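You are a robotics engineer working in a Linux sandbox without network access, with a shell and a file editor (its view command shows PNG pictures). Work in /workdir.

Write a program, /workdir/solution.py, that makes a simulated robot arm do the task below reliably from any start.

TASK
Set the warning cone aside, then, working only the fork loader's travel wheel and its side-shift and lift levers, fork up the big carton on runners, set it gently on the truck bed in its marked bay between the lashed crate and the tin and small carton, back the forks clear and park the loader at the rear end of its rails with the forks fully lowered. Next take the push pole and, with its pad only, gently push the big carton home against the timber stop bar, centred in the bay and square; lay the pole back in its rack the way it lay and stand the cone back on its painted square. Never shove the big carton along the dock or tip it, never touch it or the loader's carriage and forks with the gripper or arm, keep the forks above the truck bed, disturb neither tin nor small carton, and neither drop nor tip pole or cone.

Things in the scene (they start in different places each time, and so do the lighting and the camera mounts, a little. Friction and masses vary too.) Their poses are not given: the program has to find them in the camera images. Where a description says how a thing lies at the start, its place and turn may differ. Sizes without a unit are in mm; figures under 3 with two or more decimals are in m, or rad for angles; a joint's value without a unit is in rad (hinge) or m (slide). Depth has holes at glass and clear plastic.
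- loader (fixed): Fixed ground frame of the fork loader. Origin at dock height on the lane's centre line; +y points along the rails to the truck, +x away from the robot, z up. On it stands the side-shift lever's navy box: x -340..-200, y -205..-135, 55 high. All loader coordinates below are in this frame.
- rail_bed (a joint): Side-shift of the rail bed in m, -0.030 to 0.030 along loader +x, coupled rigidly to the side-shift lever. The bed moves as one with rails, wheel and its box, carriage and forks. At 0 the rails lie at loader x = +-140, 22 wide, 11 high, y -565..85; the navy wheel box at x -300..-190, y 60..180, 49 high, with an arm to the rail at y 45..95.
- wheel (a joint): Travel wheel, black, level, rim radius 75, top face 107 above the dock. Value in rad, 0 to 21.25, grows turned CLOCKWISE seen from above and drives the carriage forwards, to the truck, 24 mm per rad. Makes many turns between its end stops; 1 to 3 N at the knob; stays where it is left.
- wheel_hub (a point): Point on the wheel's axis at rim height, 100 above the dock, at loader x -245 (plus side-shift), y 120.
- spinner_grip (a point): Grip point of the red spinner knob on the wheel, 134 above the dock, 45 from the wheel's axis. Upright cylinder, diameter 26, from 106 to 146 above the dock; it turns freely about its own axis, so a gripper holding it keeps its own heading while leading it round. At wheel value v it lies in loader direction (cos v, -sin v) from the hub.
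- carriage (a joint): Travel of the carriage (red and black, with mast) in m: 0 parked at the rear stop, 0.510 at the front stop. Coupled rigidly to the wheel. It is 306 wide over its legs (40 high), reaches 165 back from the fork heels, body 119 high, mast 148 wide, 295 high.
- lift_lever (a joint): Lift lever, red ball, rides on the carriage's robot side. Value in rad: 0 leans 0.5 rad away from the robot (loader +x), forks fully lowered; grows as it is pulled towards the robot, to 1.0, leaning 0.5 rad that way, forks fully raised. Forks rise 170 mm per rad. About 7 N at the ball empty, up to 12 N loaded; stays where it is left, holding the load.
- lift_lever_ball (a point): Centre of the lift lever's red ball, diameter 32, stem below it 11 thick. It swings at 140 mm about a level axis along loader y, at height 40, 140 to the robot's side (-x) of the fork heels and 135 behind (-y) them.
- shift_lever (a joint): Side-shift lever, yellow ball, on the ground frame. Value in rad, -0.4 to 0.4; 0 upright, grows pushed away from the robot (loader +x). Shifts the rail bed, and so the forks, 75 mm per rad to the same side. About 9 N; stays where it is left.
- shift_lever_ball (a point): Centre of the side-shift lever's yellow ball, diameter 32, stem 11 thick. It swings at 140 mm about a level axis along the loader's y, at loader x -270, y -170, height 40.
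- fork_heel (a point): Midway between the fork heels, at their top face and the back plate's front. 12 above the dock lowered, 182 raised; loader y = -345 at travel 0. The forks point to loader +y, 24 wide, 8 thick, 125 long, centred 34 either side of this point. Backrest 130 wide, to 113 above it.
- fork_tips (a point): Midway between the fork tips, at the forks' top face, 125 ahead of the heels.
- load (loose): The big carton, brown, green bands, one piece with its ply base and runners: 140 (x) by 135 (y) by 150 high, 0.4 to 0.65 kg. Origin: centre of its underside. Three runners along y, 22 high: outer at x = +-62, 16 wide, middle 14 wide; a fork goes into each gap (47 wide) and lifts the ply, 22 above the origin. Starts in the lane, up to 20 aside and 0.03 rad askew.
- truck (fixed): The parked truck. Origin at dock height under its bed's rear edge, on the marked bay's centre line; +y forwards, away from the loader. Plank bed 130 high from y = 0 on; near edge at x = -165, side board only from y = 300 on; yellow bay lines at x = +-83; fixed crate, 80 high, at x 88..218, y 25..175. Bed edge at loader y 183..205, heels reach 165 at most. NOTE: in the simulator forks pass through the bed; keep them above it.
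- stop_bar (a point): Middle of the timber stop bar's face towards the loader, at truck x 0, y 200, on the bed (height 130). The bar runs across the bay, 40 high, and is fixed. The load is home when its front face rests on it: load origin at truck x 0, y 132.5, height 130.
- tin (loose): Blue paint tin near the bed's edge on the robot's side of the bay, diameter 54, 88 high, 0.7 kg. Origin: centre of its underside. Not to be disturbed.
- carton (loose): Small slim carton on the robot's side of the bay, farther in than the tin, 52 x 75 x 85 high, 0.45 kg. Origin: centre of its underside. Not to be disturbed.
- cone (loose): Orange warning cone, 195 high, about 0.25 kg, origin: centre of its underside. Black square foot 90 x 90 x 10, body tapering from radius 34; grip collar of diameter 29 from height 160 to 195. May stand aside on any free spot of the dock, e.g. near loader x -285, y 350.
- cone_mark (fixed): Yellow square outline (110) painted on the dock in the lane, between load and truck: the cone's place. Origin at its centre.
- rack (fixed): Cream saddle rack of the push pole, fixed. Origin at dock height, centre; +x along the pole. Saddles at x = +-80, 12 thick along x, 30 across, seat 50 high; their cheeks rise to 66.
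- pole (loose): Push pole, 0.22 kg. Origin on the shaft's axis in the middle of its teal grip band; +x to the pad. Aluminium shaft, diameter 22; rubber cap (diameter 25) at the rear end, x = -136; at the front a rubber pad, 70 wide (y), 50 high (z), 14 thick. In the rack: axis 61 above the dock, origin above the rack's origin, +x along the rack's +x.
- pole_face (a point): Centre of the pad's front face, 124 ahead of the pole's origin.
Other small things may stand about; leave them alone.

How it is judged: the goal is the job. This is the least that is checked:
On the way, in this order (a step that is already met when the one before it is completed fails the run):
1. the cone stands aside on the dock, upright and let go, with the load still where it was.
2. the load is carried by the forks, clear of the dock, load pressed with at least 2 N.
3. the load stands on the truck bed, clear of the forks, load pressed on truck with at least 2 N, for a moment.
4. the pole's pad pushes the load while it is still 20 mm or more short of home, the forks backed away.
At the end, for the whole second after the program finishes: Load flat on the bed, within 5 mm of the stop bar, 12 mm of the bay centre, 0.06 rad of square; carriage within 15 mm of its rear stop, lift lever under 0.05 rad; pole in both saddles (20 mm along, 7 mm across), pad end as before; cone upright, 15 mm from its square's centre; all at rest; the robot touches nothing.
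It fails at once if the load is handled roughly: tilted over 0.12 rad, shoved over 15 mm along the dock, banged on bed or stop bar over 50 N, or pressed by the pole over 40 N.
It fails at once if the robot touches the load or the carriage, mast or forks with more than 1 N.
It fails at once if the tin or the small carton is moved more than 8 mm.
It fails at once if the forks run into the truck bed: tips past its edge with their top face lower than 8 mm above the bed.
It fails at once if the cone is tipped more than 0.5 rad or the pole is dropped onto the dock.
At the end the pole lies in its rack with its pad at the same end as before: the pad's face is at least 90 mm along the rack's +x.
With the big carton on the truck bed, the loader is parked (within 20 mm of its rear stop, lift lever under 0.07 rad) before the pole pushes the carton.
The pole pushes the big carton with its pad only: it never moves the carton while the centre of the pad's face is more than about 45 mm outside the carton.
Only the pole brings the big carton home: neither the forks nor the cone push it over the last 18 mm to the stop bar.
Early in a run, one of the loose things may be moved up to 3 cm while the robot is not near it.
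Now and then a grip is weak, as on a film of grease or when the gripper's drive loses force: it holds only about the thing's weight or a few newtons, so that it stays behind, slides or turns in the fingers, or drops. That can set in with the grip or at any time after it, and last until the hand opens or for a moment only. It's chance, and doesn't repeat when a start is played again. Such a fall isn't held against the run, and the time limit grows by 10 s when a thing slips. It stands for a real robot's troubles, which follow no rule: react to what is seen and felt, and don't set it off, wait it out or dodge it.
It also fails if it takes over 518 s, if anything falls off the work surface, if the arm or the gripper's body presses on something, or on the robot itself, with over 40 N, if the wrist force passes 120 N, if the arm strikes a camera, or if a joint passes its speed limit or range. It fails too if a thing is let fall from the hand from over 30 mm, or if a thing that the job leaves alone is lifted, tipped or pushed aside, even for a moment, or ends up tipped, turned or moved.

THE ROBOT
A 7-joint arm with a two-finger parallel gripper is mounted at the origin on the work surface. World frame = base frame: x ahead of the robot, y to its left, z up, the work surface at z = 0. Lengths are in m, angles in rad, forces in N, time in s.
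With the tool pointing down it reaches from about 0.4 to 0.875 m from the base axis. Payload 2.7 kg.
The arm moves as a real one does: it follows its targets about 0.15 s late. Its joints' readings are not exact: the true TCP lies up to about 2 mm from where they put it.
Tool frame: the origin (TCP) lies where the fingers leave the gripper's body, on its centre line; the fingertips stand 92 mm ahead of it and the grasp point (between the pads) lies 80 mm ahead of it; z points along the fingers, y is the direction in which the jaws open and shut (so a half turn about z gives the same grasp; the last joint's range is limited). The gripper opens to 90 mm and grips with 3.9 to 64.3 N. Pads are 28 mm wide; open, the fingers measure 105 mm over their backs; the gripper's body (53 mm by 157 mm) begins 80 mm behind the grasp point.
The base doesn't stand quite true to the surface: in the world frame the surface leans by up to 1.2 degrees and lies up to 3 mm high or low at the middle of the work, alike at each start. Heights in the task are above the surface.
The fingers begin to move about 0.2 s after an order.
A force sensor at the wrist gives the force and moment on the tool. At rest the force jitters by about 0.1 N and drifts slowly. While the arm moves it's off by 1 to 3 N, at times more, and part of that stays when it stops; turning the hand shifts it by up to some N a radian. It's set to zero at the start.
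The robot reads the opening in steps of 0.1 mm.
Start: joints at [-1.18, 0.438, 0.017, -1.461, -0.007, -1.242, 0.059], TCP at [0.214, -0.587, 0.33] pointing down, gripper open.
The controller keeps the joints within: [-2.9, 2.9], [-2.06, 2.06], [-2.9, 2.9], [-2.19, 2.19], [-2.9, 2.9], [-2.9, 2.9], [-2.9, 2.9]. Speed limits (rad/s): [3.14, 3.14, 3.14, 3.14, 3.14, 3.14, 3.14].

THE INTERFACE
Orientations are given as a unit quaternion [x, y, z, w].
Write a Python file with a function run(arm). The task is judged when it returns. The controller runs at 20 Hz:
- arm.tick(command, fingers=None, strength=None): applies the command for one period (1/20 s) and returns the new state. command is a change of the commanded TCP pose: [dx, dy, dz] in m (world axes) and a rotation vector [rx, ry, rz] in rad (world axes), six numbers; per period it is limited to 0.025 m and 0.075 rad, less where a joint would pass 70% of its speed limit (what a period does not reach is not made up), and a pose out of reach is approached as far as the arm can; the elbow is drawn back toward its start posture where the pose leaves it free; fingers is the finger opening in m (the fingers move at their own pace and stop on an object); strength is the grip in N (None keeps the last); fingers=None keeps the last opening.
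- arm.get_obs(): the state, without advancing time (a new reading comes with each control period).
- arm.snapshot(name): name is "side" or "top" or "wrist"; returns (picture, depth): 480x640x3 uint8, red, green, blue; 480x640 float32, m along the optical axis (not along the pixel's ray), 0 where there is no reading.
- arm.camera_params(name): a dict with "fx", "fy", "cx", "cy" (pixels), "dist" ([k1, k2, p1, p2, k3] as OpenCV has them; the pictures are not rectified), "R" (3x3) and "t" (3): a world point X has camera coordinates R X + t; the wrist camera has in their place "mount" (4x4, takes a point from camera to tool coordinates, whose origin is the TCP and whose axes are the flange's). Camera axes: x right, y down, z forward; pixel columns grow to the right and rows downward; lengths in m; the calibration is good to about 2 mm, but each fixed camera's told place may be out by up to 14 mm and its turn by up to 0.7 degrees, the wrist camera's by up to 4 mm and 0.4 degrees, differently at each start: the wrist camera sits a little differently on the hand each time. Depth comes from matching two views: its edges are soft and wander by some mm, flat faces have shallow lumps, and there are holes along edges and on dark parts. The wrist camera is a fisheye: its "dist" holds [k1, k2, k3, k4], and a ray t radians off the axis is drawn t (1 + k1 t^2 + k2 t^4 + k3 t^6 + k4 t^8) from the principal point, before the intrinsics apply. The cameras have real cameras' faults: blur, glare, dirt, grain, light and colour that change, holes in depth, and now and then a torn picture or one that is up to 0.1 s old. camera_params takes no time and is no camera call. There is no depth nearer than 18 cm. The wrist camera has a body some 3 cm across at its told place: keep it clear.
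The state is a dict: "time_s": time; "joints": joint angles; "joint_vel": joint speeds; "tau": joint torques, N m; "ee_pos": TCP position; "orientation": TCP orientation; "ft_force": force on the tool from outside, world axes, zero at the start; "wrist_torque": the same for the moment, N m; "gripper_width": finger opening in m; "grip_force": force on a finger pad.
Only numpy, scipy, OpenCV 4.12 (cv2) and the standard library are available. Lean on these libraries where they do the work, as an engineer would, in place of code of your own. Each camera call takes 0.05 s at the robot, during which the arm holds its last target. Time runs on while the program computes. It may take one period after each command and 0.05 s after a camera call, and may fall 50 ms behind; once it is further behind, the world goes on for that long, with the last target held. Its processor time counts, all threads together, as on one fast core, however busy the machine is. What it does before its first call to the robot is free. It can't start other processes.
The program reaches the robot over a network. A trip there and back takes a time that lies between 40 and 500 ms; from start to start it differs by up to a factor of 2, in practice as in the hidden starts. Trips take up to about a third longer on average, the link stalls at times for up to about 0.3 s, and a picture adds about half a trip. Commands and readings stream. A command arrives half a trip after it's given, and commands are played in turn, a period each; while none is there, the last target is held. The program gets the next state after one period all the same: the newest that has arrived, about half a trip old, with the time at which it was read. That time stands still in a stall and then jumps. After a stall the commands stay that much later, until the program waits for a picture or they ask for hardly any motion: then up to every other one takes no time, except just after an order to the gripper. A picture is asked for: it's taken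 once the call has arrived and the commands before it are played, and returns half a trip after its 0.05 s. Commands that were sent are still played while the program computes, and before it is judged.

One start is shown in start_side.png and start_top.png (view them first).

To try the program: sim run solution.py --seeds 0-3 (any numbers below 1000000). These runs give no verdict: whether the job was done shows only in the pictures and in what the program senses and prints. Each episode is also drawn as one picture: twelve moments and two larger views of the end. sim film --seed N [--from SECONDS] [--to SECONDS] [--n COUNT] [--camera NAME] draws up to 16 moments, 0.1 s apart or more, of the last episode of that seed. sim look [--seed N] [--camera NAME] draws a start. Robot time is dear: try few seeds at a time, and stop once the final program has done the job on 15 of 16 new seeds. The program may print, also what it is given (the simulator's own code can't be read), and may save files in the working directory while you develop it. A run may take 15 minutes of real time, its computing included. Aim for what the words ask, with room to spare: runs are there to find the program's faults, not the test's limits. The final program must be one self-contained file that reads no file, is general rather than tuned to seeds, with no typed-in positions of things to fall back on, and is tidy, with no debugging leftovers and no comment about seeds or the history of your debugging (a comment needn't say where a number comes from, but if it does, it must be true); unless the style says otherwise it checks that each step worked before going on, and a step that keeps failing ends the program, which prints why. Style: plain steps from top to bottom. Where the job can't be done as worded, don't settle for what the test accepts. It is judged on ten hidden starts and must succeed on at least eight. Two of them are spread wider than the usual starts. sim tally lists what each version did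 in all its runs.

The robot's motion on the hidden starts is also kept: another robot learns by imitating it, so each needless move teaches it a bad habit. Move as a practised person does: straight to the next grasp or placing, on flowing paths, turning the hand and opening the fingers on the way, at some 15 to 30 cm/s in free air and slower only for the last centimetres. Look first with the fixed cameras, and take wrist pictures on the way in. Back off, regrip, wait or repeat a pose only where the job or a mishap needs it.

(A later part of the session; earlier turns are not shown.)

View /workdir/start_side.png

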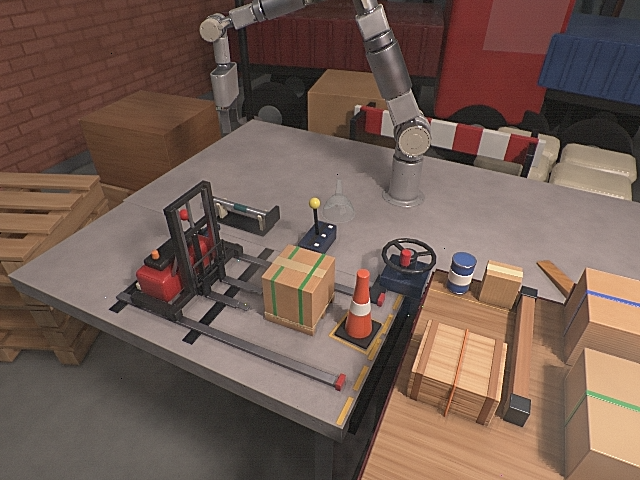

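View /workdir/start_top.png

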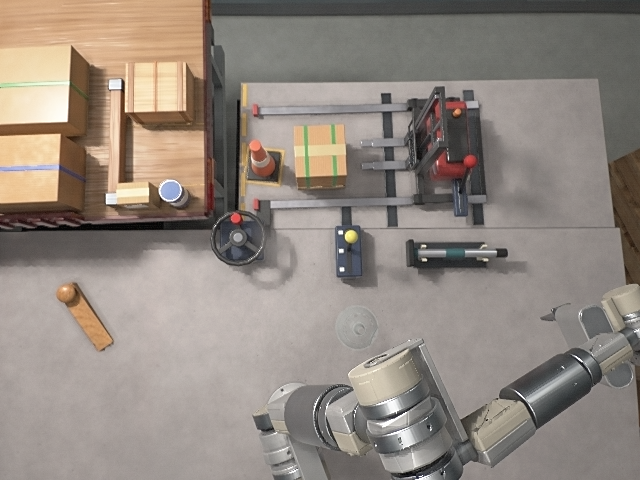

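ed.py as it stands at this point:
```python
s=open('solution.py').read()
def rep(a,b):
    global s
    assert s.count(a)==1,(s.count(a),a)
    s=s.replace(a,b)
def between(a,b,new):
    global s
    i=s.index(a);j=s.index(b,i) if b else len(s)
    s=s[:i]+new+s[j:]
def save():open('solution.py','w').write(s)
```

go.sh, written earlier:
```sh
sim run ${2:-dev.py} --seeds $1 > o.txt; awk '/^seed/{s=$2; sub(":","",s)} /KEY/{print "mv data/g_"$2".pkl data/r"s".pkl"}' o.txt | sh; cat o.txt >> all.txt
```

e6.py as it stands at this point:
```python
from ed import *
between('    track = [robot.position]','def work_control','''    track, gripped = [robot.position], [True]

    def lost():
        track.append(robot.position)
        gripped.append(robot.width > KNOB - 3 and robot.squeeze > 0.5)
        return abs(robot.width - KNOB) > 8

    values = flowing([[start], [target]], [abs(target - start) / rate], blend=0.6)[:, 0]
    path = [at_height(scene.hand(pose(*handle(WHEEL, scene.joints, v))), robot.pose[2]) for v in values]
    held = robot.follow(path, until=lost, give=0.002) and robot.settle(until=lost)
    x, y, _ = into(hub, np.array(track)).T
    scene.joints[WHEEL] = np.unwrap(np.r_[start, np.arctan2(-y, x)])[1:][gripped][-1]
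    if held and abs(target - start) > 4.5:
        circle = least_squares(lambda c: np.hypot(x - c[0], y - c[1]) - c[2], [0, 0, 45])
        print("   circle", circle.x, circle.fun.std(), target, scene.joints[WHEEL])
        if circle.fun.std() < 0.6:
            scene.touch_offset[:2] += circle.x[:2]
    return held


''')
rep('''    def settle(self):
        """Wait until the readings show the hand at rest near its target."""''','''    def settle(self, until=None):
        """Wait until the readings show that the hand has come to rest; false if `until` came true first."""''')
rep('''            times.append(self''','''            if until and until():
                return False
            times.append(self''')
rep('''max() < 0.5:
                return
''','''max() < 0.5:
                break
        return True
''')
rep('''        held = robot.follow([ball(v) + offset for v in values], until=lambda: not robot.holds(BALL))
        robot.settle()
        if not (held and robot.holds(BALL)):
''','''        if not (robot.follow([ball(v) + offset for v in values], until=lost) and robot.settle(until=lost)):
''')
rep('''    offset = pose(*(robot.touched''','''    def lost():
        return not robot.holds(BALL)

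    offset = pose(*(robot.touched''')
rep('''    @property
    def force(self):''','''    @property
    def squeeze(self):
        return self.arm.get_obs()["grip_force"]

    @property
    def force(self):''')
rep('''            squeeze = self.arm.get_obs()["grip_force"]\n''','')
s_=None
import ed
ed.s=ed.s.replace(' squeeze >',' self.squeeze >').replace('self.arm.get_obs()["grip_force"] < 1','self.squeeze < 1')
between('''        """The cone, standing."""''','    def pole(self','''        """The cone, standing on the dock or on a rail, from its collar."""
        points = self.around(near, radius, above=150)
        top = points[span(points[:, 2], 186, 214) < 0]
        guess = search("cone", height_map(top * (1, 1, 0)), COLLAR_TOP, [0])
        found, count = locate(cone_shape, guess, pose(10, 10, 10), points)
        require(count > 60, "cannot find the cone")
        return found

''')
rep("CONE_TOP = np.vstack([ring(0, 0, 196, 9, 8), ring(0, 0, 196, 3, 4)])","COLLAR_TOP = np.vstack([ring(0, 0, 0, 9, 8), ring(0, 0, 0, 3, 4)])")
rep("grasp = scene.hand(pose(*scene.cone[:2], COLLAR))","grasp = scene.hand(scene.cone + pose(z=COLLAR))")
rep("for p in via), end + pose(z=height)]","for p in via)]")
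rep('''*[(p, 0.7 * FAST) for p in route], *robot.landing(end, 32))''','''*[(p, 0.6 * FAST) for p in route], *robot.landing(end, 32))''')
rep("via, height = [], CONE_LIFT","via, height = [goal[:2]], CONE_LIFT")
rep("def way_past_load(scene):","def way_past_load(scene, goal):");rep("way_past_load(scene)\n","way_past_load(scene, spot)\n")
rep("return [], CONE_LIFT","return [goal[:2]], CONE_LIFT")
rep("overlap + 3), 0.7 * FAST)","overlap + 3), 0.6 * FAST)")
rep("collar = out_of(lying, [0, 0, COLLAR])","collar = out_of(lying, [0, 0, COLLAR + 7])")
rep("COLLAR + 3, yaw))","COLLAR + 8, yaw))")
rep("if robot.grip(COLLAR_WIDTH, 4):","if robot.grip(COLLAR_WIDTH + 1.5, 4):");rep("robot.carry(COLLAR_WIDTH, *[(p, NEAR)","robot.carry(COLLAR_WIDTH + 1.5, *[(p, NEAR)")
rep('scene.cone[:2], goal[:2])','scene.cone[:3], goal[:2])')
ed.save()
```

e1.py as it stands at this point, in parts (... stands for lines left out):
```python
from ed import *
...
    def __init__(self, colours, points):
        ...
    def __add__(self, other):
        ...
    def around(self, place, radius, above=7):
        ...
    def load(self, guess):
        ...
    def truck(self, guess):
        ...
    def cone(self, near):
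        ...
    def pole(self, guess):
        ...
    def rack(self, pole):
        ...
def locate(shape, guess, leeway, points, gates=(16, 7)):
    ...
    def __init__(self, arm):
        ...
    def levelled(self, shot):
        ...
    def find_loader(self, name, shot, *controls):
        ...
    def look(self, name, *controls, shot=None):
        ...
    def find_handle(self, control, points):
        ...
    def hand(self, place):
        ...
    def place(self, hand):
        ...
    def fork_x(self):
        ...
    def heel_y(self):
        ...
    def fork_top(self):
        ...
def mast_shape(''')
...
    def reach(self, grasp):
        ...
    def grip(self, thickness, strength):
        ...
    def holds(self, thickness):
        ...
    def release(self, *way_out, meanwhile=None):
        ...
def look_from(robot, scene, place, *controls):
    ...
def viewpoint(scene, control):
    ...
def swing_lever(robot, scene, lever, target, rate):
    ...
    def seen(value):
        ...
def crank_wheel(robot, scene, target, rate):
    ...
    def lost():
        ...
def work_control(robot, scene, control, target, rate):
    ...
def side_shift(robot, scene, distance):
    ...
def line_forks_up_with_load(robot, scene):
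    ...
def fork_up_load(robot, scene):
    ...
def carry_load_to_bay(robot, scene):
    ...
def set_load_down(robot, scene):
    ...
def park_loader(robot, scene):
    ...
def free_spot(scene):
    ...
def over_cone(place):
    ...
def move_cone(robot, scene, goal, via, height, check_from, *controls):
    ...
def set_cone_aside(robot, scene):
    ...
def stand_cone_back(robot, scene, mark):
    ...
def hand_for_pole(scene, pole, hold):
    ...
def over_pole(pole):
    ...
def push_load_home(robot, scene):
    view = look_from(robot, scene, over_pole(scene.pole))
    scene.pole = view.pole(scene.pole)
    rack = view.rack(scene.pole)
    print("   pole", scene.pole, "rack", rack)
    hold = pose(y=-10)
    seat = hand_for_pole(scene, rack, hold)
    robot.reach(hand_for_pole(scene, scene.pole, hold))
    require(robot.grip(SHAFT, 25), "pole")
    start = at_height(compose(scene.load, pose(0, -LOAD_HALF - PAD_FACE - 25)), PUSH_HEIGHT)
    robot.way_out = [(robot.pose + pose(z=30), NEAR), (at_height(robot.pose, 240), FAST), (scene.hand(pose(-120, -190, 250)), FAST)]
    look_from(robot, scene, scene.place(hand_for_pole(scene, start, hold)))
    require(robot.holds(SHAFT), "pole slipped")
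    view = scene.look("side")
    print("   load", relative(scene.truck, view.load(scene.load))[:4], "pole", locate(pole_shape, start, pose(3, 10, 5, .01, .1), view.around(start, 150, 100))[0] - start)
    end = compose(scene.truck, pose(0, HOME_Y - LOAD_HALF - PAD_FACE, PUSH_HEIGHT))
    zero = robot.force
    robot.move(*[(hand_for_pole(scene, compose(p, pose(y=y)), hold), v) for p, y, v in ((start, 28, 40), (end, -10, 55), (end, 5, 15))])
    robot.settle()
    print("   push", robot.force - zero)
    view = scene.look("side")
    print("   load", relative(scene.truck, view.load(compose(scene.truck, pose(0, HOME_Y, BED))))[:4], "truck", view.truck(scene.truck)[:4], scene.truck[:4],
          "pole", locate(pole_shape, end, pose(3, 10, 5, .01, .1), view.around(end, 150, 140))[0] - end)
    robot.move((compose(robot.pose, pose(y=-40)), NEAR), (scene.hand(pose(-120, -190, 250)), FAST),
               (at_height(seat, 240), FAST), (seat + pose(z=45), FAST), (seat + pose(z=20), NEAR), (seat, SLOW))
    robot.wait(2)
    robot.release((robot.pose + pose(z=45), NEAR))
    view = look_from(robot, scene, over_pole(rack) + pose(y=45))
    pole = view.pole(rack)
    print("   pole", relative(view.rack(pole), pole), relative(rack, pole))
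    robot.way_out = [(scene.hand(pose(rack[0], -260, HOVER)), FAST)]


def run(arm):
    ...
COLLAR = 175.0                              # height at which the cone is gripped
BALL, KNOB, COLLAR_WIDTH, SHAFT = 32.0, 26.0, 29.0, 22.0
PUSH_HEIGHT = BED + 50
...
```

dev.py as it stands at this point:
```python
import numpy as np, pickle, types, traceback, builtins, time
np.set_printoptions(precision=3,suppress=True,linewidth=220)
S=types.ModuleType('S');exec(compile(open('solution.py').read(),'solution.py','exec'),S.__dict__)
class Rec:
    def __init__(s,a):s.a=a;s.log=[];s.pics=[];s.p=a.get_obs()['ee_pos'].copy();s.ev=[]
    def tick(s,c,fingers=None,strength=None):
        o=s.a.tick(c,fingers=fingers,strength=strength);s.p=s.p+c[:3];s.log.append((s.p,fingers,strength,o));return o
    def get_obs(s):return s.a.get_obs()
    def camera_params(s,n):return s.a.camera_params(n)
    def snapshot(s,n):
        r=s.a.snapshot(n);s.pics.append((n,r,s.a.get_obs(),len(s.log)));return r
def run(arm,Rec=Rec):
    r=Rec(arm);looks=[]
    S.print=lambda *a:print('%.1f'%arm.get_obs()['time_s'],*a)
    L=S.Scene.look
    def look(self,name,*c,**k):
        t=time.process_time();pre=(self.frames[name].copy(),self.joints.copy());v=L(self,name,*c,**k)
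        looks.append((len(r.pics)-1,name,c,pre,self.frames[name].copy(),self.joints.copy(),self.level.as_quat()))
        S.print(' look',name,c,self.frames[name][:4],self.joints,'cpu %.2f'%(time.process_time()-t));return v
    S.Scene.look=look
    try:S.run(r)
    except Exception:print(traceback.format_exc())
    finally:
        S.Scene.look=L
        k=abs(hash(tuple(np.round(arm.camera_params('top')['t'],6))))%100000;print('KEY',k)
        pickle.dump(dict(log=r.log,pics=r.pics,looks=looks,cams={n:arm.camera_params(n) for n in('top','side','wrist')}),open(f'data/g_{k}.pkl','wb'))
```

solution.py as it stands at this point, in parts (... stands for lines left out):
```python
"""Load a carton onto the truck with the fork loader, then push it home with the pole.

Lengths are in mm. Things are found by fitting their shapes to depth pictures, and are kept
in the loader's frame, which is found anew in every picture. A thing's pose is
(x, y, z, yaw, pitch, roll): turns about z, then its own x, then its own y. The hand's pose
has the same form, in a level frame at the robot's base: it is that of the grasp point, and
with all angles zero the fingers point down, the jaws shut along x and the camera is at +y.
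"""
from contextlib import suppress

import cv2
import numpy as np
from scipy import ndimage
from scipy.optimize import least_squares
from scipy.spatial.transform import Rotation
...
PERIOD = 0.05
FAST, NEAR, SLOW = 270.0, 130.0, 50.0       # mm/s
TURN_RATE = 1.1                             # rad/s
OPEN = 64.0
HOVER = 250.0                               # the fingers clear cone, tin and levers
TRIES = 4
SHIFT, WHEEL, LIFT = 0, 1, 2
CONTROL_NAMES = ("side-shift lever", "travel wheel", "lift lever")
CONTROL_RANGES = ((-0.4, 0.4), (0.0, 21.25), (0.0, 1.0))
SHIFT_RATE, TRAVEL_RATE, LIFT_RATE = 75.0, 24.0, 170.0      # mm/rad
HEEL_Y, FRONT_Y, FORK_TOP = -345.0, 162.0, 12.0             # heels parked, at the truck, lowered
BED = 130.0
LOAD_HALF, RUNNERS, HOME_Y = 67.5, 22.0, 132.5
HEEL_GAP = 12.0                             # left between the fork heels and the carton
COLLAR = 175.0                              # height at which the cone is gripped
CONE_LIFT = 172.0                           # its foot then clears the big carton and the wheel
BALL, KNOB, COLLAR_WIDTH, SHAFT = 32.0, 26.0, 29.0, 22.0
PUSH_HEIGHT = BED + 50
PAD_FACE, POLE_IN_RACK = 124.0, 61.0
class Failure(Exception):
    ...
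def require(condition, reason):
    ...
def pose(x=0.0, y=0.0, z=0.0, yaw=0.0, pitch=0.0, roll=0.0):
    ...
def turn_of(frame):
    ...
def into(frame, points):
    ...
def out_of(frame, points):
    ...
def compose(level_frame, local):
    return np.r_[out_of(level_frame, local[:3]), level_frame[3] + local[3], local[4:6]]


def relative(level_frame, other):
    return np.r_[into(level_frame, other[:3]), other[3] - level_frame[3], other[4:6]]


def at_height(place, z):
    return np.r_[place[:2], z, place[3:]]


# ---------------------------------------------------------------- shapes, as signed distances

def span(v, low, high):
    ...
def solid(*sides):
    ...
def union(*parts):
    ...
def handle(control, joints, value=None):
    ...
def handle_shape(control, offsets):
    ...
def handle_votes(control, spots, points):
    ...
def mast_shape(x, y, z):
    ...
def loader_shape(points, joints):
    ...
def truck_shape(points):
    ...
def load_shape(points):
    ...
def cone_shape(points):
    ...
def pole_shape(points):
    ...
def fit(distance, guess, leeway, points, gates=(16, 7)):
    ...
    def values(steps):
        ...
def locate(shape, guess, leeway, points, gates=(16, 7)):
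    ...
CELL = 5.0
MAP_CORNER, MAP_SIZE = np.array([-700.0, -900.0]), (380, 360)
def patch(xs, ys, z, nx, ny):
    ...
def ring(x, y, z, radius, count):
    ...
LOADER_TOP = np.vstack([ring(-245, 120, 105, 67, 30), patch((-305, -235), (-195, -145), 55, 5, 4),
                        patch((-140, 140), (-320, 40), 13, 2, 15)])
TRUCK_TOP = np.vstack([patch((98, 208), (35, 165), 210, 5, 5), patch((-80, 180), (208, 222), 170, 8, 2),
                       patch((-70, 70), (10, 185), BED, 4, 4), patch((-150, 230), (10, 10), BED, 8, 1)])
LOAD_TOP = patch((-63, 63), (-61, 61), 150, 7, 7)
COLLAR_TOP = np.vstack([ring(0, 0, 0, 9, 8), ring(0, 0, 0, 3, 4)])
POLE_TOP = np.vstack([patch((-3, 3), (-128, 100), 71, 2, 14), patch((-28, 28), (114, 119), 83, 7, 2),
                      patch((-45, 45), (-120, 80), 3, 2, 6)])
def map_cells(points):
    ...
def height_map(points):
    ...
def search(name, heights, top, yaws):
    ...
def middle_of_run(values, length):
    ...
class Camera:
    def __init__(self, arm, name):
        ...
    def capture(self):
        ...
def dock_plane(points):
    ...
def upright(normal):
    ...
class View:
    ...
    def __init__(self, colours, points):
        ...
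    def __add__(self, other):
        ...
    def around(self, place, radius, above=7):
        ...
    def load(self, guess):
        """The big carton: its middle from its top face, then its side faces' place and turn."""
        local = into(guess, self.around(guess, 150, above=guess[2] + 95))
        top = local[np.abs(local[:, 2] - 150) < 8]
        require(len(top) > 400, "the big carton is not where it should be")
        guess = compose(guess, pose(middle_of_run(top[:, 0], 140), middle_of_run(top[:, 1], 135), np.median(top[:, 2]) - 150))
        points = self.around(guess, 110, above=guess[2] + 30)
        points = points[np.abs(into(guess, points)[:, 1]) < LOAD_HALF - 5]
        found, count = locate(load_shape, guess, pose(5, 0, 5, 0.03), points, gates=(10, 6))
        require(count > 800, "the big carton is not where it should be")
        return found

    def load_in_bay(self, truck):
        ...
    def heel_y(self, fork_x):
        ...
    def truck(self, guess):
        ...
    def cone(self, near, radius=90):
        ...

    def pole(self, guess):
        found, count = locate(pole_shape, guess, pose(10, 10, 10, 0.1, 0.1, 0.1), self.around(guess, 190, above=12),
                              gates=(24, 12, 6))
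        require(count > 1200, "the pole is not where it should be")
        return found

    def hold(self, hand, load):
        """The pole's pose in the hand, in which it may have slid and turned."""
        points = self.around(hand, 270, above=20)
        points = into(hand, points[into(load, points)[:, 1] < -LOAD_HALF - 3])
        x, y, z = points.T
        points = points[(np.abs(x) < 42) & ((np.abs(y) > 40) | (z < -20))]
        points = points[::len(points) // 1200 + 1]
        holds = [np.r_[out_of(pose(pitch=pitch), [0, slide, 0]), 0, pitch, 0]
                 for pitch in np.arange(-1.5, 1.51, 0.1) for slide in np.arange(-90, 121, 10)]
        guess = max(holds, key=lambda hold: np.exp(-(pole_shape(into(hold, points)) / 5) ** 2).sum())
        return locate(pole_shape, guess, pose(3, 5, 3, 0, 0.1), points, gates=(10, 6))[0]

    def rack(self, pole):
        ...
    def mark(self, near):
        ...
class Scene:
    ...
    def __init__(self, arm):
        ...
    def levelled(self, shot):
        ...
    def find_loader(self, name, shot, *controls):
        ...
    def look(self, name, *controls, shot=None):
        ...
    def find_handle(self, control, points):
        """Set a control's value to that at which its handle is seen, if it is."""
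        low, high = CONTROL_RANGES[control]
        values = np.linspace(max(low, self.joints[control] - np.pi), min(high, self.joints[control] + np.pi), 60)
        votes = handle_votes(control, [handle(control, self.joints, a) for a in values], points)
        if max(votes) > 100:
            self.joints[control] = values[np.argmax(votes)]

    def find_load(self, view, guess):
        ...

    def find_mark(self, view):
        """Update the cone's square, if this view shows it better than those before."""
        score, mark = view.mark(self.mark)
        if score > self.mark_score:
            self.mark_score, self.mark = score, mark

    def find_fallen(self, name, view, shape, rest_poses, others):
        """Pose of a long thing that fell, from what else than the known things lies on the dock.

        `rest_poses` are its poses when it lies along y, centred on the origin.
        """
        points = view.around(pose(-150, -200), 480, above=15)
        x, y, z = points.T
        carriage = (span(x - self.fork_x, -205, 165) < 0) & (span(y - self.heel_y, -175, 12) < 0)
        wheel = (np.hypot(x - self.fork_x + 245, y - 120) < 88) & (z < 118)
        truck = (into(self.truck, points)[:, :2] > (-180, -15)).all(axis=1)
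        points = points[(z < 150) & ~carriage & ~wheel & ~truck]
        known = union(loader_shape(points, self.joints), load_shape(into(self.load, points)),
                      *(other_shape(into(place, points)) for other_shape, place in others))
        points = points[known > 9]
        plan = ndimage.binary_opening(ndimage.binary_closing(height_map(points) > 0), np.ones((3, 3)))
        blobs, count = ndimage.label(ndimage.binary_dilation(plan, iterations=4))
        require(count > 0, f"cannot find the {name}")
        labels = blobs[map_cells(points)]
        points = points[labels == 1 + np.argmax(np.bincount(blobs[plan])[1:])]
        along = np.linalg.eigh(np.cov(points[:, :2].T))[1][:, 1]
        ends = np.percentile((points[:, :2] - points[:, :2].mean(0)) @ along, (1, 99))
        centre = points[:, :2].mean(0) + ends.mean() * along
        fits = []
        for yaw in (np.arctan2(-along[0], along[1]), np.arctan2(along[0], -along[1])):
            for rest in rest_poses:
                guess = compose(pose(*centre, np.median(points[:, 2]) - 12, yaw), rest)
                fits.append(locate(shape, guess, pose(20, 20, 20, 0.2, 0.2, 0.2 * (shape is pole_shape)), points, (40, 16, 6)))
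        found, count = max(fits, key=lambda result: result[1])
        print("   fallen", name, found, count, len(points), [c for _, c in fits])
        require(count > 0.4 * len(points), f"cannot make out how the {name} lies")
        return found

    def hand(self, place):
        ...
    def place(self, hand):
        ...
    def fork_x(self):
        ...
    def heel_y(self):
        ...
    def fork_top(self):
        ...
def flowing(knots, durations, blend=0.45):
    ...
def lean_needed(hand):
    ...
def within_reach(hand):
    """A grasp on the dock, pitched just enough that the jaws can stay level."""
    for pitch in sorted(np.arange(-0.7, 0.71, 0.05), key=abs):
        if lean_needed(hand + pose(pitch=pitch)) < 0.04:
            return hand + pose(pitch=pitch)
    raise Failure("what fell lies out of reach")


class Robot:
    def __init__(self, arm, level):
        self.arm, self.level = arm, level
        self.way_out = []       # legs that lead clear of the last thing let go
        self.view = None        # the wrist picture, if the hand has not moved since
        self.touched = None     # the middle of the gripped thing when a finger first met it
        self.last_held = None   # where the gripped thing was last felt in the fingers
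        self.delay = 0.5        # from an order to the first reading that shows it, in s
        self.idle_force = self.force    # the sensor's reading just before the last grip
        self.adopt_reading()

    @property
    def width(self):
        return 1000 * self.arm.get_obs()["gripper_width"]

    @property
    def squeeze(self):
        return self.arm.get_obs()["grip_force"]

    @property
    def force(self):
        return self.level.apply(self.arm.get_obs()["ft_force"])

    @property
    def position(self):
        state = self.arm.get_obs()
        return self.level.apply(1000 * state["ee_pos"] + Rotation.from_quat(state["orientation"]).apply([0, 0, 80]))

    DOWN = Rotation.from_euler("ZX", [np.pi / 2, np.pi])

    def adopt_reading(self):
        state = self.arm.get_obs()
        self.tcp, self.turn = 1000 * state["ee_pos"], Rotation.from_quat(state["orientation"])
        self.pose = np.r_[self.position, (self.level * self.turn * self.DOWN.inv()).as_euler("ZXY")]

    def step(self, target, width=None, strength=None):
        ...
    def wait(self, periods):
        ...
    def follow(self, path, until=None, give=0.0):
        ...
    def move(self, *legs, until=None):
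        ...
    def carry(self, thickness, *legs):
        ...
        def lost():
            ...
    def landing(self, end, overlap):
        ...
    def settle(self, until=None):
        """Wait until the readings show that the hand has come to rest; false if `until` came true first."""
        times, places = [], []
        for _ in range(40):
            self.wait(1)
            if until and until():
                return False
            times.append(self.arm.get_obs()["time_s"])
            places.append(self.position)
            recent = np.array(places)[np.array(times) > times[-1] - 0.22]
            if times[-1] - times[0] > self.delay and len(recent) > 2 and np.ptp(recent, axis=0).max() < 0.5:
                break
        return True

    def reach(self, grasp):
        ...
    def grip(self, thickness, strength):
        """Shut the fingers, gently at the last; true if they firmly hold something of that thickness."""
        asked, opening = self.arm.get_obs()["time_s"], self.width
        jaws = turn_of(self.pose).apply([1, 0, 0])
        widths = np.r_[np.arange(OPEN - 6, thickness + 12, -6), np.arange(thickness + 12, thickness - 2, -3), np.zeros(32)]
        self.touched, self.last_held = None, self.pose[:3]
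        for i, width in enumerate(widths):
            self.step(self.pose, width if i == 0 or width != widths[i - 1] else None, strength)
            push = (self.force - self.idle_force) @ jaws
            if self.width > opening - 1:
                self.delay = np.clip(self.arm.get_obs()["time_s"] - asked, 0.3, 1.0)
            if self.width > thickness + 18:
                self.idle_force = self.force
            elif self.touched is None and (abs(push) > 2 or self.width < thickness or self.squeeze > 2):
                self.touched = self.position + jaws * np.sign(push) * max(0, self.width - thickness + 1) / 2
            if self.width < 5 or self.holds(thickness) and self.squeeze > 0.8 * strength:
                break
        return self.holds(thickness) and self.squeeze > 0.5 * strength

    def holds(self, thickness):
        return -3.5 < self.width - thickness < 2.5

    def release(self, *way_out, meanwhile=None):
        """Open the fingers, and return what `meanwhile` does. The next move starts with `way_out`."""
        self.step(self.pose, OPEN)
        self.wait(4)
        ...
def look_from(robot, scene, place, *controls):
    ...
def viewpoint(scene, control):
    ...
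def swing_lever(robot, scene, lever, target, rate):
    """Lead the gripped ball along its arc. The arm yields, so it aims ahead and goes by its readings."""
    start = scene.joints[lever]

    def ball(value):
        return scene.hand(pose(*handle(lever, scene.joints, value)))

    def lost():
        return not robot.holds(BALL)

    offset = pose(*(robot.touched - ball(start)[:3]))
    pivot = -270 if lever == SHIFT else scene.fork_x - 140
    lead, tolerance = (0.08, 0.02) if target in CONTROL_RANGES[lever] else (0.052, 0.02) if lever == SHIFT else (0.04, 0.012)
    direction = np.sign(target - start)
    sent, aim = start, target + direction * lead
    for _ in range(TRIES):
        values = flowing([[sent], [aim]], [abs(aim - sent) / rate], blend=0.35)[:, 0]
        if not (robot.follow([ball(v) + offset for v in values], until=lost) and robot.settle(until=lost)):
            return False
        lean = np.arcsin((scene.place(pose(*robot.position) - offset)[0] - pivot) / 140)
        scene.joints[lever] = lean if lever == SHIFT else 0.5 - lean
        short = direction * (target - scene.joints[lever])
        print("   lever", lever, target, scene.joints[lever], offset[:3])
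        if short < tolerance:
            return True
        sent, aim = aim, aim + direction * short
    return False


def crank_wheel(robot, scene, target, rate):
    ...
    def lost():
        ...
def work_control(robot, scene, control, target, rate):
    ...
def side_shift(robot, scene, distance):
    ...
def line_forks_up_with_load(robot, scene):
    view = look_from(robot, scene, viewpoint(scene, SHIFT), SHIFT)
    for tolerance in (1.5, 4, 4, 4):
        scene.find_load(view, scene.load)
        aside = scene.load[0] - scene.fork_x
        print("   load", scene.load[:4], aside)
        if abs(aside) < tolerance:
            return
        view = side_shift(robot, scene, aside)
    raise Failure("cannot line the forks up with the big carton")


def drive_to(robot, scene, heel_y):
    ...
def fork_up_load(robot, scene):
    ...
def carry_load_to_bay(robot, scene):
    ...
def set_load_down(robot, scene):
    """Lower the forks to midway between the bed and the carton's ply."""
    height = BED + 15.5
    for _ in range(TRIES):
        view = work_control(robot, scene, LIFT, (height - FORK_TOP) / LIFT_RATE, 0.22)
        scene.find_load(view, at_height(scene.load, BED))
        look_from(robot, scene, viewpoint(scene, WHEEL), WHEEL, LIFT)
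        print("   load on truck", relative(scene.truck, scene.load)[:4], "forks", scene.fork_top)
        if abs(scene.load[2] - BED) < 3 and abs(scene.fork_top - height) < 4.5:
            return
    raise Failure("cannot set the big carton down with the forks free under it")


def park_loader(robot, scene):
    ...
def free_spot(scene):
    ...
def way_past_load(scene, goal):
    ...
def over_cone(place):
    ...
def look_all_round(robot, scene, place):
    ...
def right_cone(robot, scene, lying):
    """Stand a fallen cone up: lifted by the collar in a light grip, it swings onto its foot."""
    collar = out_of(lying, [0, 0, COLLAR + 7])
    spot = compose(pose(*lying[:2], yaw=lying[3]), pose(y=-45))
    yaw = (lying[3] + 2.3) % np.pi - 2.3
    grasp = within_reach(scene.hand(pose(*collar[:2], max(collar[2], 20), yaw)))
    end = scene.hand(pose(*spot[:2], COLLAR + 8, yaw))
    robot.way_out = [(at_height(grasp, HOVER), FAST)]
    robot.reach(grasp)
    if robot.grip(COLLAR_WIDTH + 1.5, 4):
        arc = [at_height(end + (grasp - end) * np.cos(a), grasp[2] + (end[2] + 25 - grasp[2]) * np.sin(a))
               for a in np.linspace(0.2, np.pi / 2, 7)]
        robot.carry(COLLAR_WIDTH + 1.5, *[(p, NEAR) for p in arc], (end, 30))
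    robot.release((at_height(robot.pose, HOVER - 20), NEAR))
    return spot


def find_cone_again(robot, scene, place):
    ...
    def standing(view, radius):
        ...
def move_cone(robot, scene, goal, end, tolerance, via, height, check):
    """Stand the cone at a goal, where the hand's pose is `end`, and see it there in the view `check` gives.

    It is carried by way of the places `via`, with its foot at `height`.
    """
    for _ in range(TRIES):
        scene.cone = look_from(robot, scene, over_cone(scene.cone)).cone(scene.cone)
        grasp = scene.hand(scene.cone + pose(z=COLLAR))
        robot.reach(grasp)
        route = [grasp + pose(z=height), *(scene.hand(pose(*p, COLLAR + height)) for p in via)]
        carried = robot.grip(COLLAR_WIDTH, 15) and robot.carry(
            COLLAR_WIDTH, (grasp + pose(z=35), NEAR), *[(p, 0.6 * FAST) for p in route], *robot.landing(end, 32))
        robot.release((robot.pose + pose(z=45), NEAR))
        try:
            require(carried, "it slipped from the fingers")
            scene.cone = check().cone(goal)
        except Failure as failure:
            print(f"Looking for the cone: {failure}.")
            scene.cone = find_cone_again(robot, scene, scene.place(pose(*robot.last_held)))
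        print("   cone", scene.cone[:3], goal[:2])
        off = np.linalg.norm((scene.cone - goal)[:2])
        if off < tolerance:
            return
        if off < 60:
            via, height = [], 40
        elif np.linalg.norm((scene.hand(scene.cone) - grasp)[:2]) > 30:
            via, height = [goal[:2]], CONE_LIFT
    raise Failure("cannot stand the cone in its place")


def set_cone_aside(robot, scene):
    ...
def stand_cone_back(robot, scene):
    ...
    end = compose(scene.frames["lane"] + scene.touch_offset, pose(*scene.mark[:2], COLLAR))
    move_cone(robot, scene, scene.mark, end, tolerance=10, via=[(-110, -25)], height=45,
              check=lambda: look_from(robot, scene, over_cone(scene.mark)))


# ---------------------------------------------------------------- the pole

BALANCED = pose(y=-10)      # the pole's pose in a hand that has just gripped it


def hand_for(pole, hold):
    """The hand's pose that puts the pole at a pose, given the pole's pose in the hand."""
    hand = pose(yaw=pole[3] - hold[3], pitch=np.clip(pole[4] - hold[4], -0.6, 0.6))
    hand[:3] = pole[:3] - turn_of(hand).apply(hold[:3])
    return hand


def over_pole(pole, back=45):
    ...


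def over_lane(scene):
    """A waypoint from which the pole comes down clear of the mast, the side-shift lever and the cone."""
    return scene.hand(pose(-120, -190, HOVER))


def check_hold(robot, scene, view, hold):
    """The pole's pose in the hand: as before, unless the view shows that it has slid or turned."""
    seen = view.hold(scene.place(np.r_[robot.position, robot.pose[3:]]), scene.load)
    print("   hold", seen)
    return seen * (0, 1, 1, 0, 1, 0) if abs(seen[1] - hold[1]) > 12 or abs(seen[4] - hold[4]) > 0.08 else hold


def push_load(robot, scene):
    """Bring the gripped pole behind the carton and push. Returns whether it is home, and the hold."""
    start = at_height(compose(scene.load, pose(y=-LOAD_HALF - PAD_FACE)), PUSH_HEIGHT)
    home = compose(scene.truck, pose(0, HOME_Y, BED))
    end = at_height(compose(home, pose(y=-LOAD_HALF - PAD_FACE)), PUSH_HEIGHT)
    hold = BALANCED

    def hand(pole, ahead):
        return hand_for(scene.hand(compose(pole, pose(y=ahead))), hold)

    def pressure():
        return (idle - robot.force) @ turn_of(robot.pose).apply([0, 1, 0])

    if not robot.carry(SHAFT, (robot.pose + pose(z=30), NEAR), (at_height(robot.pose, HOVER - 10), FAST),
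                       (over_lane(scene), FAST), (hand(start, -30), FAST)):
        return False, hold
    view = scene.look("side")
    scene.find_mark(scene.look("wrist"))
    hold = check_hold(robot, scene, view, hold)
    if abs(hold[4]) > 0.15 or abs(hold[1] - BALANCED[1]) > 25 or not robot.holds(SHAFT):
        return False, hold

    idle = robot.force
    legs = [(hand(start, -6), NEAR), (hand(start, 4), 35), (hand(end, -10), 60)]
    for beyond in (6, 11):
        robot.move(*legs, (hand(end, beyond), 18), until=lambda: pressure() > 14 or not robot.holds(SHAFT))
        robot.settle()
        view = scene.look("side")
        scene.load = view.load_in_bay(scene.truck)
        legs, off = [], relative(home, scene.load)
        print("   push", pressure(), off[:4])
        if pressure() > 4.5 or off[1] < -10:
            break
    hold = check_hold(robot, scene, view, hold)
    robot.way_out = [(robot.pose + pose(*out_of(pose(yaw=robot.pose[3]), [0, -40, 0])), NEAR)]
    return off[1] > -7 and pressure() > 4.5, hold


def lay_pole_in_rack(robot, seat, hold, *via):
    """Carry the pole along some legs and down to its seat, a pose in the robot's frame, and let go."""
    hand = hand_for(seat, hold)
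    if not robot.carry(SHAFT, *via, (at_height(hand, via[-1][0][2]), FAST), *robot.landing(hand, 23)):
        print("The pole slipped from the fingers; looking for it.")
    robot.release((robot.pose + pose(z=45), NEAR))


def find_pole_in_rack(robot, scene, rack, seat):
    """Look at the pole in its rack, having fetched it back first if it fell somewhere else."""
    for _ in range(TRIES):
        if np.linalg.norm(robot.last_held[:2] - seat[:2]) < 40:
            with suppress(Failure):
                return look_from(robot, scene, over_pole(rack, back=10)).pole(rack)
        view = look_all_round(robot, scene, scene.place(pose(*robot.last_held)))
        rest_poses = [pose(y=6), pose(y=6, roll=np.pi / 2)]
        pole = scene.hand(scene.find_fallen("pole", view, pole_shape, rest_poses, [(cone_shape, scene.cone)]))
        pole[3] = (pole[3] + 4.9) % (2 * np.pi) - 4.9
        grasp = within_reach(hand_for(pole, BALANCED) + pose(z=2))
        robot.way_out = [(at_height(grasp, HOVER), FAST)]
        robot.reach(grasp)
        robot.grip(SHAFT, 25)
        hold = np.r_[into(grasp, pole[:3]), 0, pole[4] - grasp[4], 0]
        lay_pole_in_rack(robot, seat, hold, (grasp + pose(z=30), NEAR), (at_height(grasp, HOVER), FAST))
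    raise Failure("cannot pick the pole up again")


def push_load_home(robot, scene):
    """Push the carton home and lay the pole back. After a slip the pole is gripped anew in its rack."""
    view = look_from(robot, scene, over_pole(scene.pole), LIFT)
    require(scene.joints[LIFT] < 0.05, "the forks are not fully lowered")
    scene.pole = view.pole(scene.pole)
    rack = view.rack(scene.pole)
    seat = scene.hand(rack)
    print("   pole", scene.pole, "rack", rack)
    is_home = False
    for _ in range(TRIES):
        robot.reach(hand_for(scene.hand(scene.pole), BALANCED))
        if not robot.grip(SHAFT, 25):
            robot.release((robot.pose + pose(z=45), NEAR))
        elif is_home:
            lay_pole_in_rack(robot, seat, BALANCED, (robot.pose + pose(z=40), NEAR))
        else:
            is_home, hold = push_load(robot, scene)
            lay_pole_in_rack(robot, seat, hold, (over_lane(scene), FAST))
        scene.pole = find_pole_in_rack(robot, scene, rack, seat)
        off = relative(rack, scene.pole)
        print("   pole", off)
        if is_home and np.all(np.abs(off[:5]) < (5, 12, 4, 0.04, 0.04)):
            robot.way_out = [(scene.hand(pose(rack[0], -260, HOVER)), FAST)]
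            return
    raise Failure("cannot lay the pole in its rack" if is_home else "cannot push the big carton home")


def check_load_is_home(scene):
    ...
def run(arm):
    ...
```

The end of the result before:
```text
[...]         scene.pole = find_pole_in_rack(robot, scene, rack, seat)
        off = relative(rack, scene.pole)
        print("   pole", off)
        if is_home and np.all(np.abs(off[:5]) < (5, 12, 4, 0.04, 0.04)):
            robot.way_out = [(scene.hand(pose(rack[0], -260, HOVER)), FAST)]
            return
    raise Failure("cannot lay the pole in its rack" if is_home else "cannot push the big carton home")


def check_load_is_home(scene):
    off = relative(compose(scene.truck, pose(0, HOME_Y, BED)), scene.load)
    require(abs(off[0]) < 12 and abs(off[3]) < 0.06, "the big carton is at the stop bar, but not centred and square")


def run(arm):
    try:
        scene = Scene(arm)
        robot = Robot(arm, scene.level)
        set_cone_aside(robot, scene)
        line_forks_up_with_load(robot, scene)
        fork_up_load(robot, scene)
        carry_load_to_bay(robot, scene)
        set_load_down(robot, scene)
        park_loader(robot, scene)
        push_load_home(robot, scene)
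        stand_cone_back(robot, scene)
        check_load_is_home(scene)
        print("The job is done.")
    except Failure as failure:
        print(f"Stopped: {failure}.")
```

```bash
cd /workdir; cat > e7.py <<'E'
from ed import *
rep('''    def holds(self, thickness):
        return -3.5 < self.width - thickness < 2.5''','''    def holds(self, thickness, play=6.0):
        return -3.5 < self.width - thickness < play''')
rep("return not robot.holds(BALL)","return not robot.holds(BALL, play=2.5)")
rep("grip(COLLAR_WIDTH + 1.5,","grip(COLLAR_WIDTH,");rep("carry(COLLAR_WIDTH + 1.5,","carry(COLLAR_WIDTH,")
rep("self.width > thickness + 18:","self.width > thickness + 14:")
rep("(abs(push) > 2 or self.width < thickness or self.squeeze > 2):","(self.squeeze > 0.2 and abs(push) > 2 or self.squeeze > 2):")
rep("self.width - thickness + 1) / 2","self.width - thickness) / 2")
rep('''            if self.width < 5 or self.holds(thickness) and self.squeeze > 0.8 * strength:
                break
''','''            if self.width < 5 or self.squeeze > 0.8 * strength and abs(self.width - before) < 1:
                break
''')
rep('''            self.step(self.pose, width if i == 0 or width != widths[i - 1] else None, strength)
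''','''            before = self.width
            self.step(self.pose, width, strength)
''')
rep("for i, width in enumerate(widths):","for width in widths:")
rep("widths = np.r_[np.arange(OPEN - 6, thickness + 12, -6), np.arange(thickness + 12, thickness - 2, -3), np.zeros(32)]",
"close = thickness + 12\n        widths = [*np.arange(OPEN - 6, close, -6), *np.arange(close, thickness - 2, -3), 0.0] + 31 * [None]")
rep('''            recent = np.array(places)[np.array(times) > times[-1] - 0.22]
            if times[-1] - times[0] > self.delay and len(recent) > 2 and np.ptp(recent, axis=0).max() < 0.5:
''','''            recent = [place for time, place in places.items() if time > now - 0.22]
            if now - min(places) > self.delay and len(recent) > 2 and np.ptp(recent, axis=0).max() < 0.5:
''')
rep('''            times.append(self.arm.get_obs()["time_s"])
            places.append(self.position)
''','''            now = self.arm.get_obs()["time_s"]
            places[now] = self.position
''')
rep("times, places = [], []","places = {}")
rep('''    lead, tolerance = (0.08, 0.02) if target in CONTROL_RANGES[lever] else (0.052, 0.02) if lever == SHIFT else (0.04, 0.012)
''','''    if target in CONTROL_RANGES[lever]:     # against an end stop
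        lead, tolerance = 0.08, 0.02
    else:
        lead, tolerance = (0.058, 0.02) if lever == SHIFT else (0.042, 0.012)
''')
rep('''    DOWN = Rotation.from_euler("ZX", [np.pi / 2, np.pi])

''','')
rep('''class Robot:
''','''class Robot:
    """The arm and its gripper, in the level frame."""

    DOWN = Rotation.from_euler("ZX", [np.pi / 2, np.pi])

''')
rep("in the loader's frame, which is found anew in every picture.","in the loader's frame, which each camera finds for itself.")
rep("for tolerance in (1.5, 4, 4, 4):","for tolerance in (2, 4, 4, 6):")
rep("abs(scene.load[2] - BED) < 3 and","abs(scene.load[2] - BED) < 5 and")
rep('''over_pole(scene.pole), LIFT)
    require(scene.joints[LIFT] < 0.05, "the forks are not fully lowered")
''','''over_pole(scene.pole))
''')
rep('''    def hold(self, hand, load):
        """The pole's pose in the hand, in which it may have slid and turned."""
''','''    def hold(self, hand, load):
        """The pole's pose in the hand: as gripped, unless it is clearly seen to have slid or turned."""
        def support(hold):
            return np.exp(-(pole_shape(into(hold, points)) / 5) ** 2).sum()

''')
rep('''        guess = max(holds, key=lambda hold: np.exp(-(pole_shape(into(hold, points)) / 5) ** 2).sum())
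        return locate(pole_shape, guess, pose(3, 5, 3, 0, 0.1), points, gates=(10, 6))[0]
''','''        seen = locate(pole_shape, max(holds, key=support), pose(3, 5, 3, 0, 0.1), points, gates=(10, 6))[0]
        moved = abs(seen[1] - BALANCED[1]) > 15 or abs(seen[4]) > 0.12
        print("   hold", seen, support(seen), support(BALANCED + pose(seen[0])))
        return seen - pose(seen[0]) if moved and support(seen) > support(BALANCED + pose(seen[0])) + 20 else BALANCED
''')
between('def check_hold','def push_load(','')
rep('''BALANCED = pose(y=-10)      # the pole's pose in a hand that has just gripped it


''','')
rep('''    return np.r_[place[:2], z, place[3:]]
''','''    return np.r_[place[:2], z, place[3:]]


BALANCED = pose(y=-10)      # the pole's pose in a hand that has just gripped it
''')
between('def push_load(','def lay_pole_in_rack','''def push_load(robot, scene):
    """Bring the gripped pole behind the carton and push. Returns whether it is home, and the hold."""
    home = compose(scene.truck, pose(0, HOME_Y, BED))
    start, end = (at_height(compose(load, pose(y=-LOAD_HALF - PAD_FACE)), PUSH_HEIGHT) for load in (scene.load, home))

    def hand(pole, ahead):
        return hand_for(scene.hand(compose(pole, pose(y=ahead))), BALANCED)

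    def hold_in(view):
        return view.hold(scene.place(np.r_[robot.position, robot.pose[3:]]), scene.load)

    def pressure():
        return (idle - robot.force) @ turn_of(robot.pose).apply([0, 1, 0])

    if not robot.carry(SHAFT, (robot.pose + pose(z=30), NEAR), (at_height(robot.pose, HOVER - 10), FAST),
                       (over_lane(scene), FAST), (hand(start, -30), FAST)):
        return False, BALANCED
    robot.wait(2)
    view = scene.look("side")
    scene.find_mark(scene.look("wrist"))
    hold = hold_in(view)
    if hold is not BALANCED or not robot.holds(SHAFT):
        return False, hold

    idle = robot.force
    legs = [(hand(start, -6), NEAR)]
    if relative(start, end)[1] > 14:
        legs += [(hand(start, 4), 35), (hand(end, -10), 60)]
    for beyond in (6, 11):
        robot.move(*legs, (hand(end, beyond), 18), until=lambda: pressure() > 14 or not robot.holds(SHAFT))
        robot.settle()
        view = scene.look("side")
        scene.load = view.load_in_bay(scene.truck)
        legs, short = [], -relative(home, scene.load)[1]
        print("   push", pressure(), relative(home, scene.load)[:4])
        if pressure() > 4.5 or short > 10:
            break
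    robot.way_out = [(compose(robot.pose, pose(y=-40)), NEAR)]
    return short < (7 if pressure() > 4.5 else 2), hold_in(view)


''')
rep('''                fits.append(locate(shape, guess, pose(20, 20, 20, 0.2, 0.2, 0.2 * (shape is pole_shape)), points, (40, 16, 6)))''',
'''                fits.append(locate(shape, guess, pose(20, 20, 20, 0.2, 0.2, roll), points, gates=(40, 16, 6)))''')
rep("rest_poses, others):","rest_poses, others, roll=0.0):")
rep("`rest_poses` are its poses when it lies along y, centred on the origin.","`rest_poses` are its poses when it lies along y, centred on the origin; `roll` is its leeway in roll.")
rep('''        pole = scene.hand(scene.find_fallen("pole", view, pole_shape, rest_poses, [(cone_shape, scene.cone)]))
        pole[3] = (pole[3] + 4.9) % (2 * np.pi) - 4.9
''','''        pole = scene.hand(scene.find_fallen("pole", view, pole_shape, rest_poses, [(cone_shape, scene.cone)], 0.2))
        pole[3] = nearest_turn(pole[3], np.arctan2(pole[1], pole[0]) - np.pi / 2, 2 * np.pi)
''')
rep("yaw = (lying[3] + 2.3) % np.pi - 2.3","yaw = nearest_turn(lying[3], -np.pi / 4, np.pi)")
rep('''def at_height(''','''def nearest_turn(angle, wanted, period):
    return (angle - wanted + period / 2) % period + wanted - period / 2


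def at_height(''')
rep('''        guess = compose(guess, pose(middle_of_run(top[:, 0], 140), middle_of_run(top[:, 1], 135), np.median(top[:, 2]) - 150))
''','''        x, y, z = top.T
        guess = compose(guess, pose(middle_of_run(x, 140), middle_of_run(y, 135), np.median(z) - 150))
''')
rep('''        values = np.linspace(max(low, self.joints[control] - np.pi), min(high, self.joints[control] + np.pi), 60)
''','''        middle = np.clip(self.joints[control], low, high)
        values = np.linspace(max(low, middle - np.pi), min(high, middle + np.pi), 60)
''')
save()
E
python3 e7.py
sed -i "s/s.pics.append((n,r,/s.pics.append((n,r if len(s.pics)<29 else None,/" dev.py
python3 - <<'E'
s=open('inj.py').read()
s=s.replace("    class Inj","""    S=D['S']
    if faults[0]=='high':
        faults=faults[1:];w=S.way_past_load;S.way_past_load=lambda sc,g:(w(sc,g)[0]+[g[:2]],125)
        def stop(*a):raise S.Failure('test over')
        S.line_forks_up_with_load=stop
    class Inj""")
open('inj.py','w').write(s)
E
cat > faults.json <<'E'
{"13658":["high",[15,1,44,10,1]],
 "76244":["high",[15,1,50,10,1]],
 "52636":[[15,1,26,10,1],[13,3,5,200,0],[25,1,128,12,0.1],[15,3,25,10,1]]}
E
sh go.sh 5-7 inj.py; grep -v ' look ' o.txt
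```

```text
seed 5: ran (25.85 s, 0.47 s of it while the program computed)
  peaks (forces smoothed over 0.04 s; joint_speed as a share of its limit): {'wrist_N': 3.18, 'joint_speed': 0.2}
  printed:
    6.7    truck [-10.879 205.013   0.     -0.017] [-10.895 203.908   0.     -0.018]
    6.8    room 90.0 [-290.  -40.    0.]
    6.8    slack 50.147164257981984
    11.5 Looking for the cone: it slipped from the fingers.
    13.7    cone [ 7.598 58.198  0.381] [-290.  -40.]
    24.3    cone [-290.841  -35.331    0.179] [-290.  -40.]
    24.3 Stopped: test over.
    KEY 13658
seed 6: ran (64.17 s, 0.93 s of it while the program computed)
  peaks (forces smoothed over 0.04 s; joint_speed as a share of its limit): {'wrist_N': 53.98, 'joint_speed': 0.48}
  printed:
    6.0    truck [  4.051 187.065   0.      0.014] [  5.295 183.86    0.      0.015]
    6.1    room 91.92388155425118 [-290.  -35.    0.]
    6.1    slack 61.20176098892756
    10.6 INJECT 15 1 50 10 1
    12.9 Looking for the cone: it slipped from the fingers.
    17.1    fallen cone [-315.245    6.091   49.891    1.7     -1.748    0.   ] 3022 3522 [np.int64(3022), np.int64(975)]
    30.2    fallen cone [-395.915   -6.864   45.463   -1.484   -1.734    0.   ] 4158 4681 [np.int64(1469), np.int64(4158)]
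    43.2    fallen cone [-395.888   -7.324   45.585   -1.475   -1.735    0.   ] 4152 4752 [np.int64(1445), np.int64(4152)]
    56.3    fallen cone [-396.237   -7.249   46.073   -1.477   -1.738    0.   ] 4105 4742 [np.int64(1453), np.int64(4105)]
    62.5 Stopped: cannot stand the cone up again.
    KEY 76244
seed 7: ran (172.05 s, 1.57 s of it while the program computed)
  peaks (forces smoothed over 0.04 s; joint_speed as a share of its limit): {'wrist_N': 33.7, 'joint_speed': 0.23}
  printed:
    6.5    truck [  9.551 193.502   0.     -0.016] [  7.71  192.796   0.     -0.013]
    6.6    room 90.0 [-290.  -40.    0.]
    6.6    slack 54.87448895211671
    10.1 INJECT 15 1 26 10 1
    12.7 Looking for the cone: it slipped from the fingers.
    15.0    cone [-79.741  43.219   5.153] [-290.  -40.]
    26.8    cone [-297.772  -38.783   -0.562] [-290.  -40.]
    26.8    load [ -7.292 -91.592  -0.162   0.015] -1.9851375184878641
    35.9    circle [ 0.179 -1.472 44.486] 0.5857110145284434 7.2461620989853985 7.246872067516201
    37.0    heel -171.09210962435043 -171.07507037961116 -173.0
    45.8    lever 2 1.0 0.9979196191889615 [-0.278 -0.151  0.324]
    46.7    load [ -7.4   -86.526 161.158   0.009] on forks -1.4174585203773384 17.04894436386303
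    46.7    load [ -7.4   -86.526 161.158   0.009] 16.815436332270394
    52.8    lever 0 0.14444248659648556 0.14610337773266524 [ 0.25  -0.026  2.073]
    53.6    load [  9.625 -86.91  161.04    0.016] -0.20951402803381924
    65.4    circle [-0.934 -0.604 45.007] 0.24193708013697307 21.125 21.069564078233423
    66.6    heel 162.0 160.66953787760212 161.0
    66.6    load on truck [  2.125  49.389 162.      0.031]
    71.2 INJECT 13 3 5 200 0
    72.7 Lost hold of the lift lever; taking it again.
    78.9    lever 2 0.7852941176470588 0.8024367567477063 [1.219 0.286 2.514]
    80.0    lever 2 0.7852941176470588 0.7927698861485504 [1.219 0.286 2.514]
    83.0    load on truck [  1.39   49.144 131.307   0.028] forks 147.5721292277918
    96.0    circle [ 0.662  0.003 45.132] 0.4173338306289424 0.0625 -0.011102987223521843
    97.0    heel -343.5 -345.2664716933645 -347.0
    97.0    load on truck [  1.398  49.032 131.229   0.038]
    105.4    lever 2 0.0 -0.002009406301886618 [ 0.195  0.017 -0.263]
    109.4    pole [-367.975 -429.848   60.459   -0.067    0.001    0.001] rack [-367.908 -428.85    61.      -0.067    0.       0.   ]
    117.1    hold [ -1.864 -10.56    1.74    0.      0.004   0.   ] 751.8846244638664 721.6448790958219
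    119.8 INJECT 25 1 128 12 0.1
    121.9    push -0.08896691095046462 [0.836 1.359 1.312 0.008]
    123.5    push 0.04343632488743637 [1.116 1.442 1.263 0.008]
    123.6    hold [  1.971 -60.694  32.88    0.     -0.549   0.   ] 141.59606296295937 28.664213130838597
    123.6 The pole slipped from the fingers; looking for it.
    128.8    fallen pole [ 6.533 92.929 75.159 -0.025  0.607  0.   ] 2307 2560 [np.int64(2307), np.int64(2307), np.int64(2307), np.int64(2307)]
    141.0    pole [-1.124 18.633 -0.701  0.002  0.002  0.004]
    148.2    pole [-1.401 -0.683 -0.717 -0.002  0.003  0.008]
    148.2    mark 0.323764443397522 [-10.79   58.378   0.     -0.135   0.      0.   ]
    154.5 INJECT 15 3 25 10 1
    156.9 Looking for the cone: it slipped from the fingers.
    159.1    cone [-184.016  -46.678    5.894] [-10.79   58.378]
    170.4    cone [-3.831 55.864 -0.457] [-10.79   58.378]
    170.4 The job is done.
    KEY 52636
seed 5 drawn, picture: /workdir/pics/film_36_5.png
seed 6 drawn, picture: /workdir/pics/film_36_6.png
seed 7 drawn, picture: /workdir/pics/film_36_7.png
3 run
```

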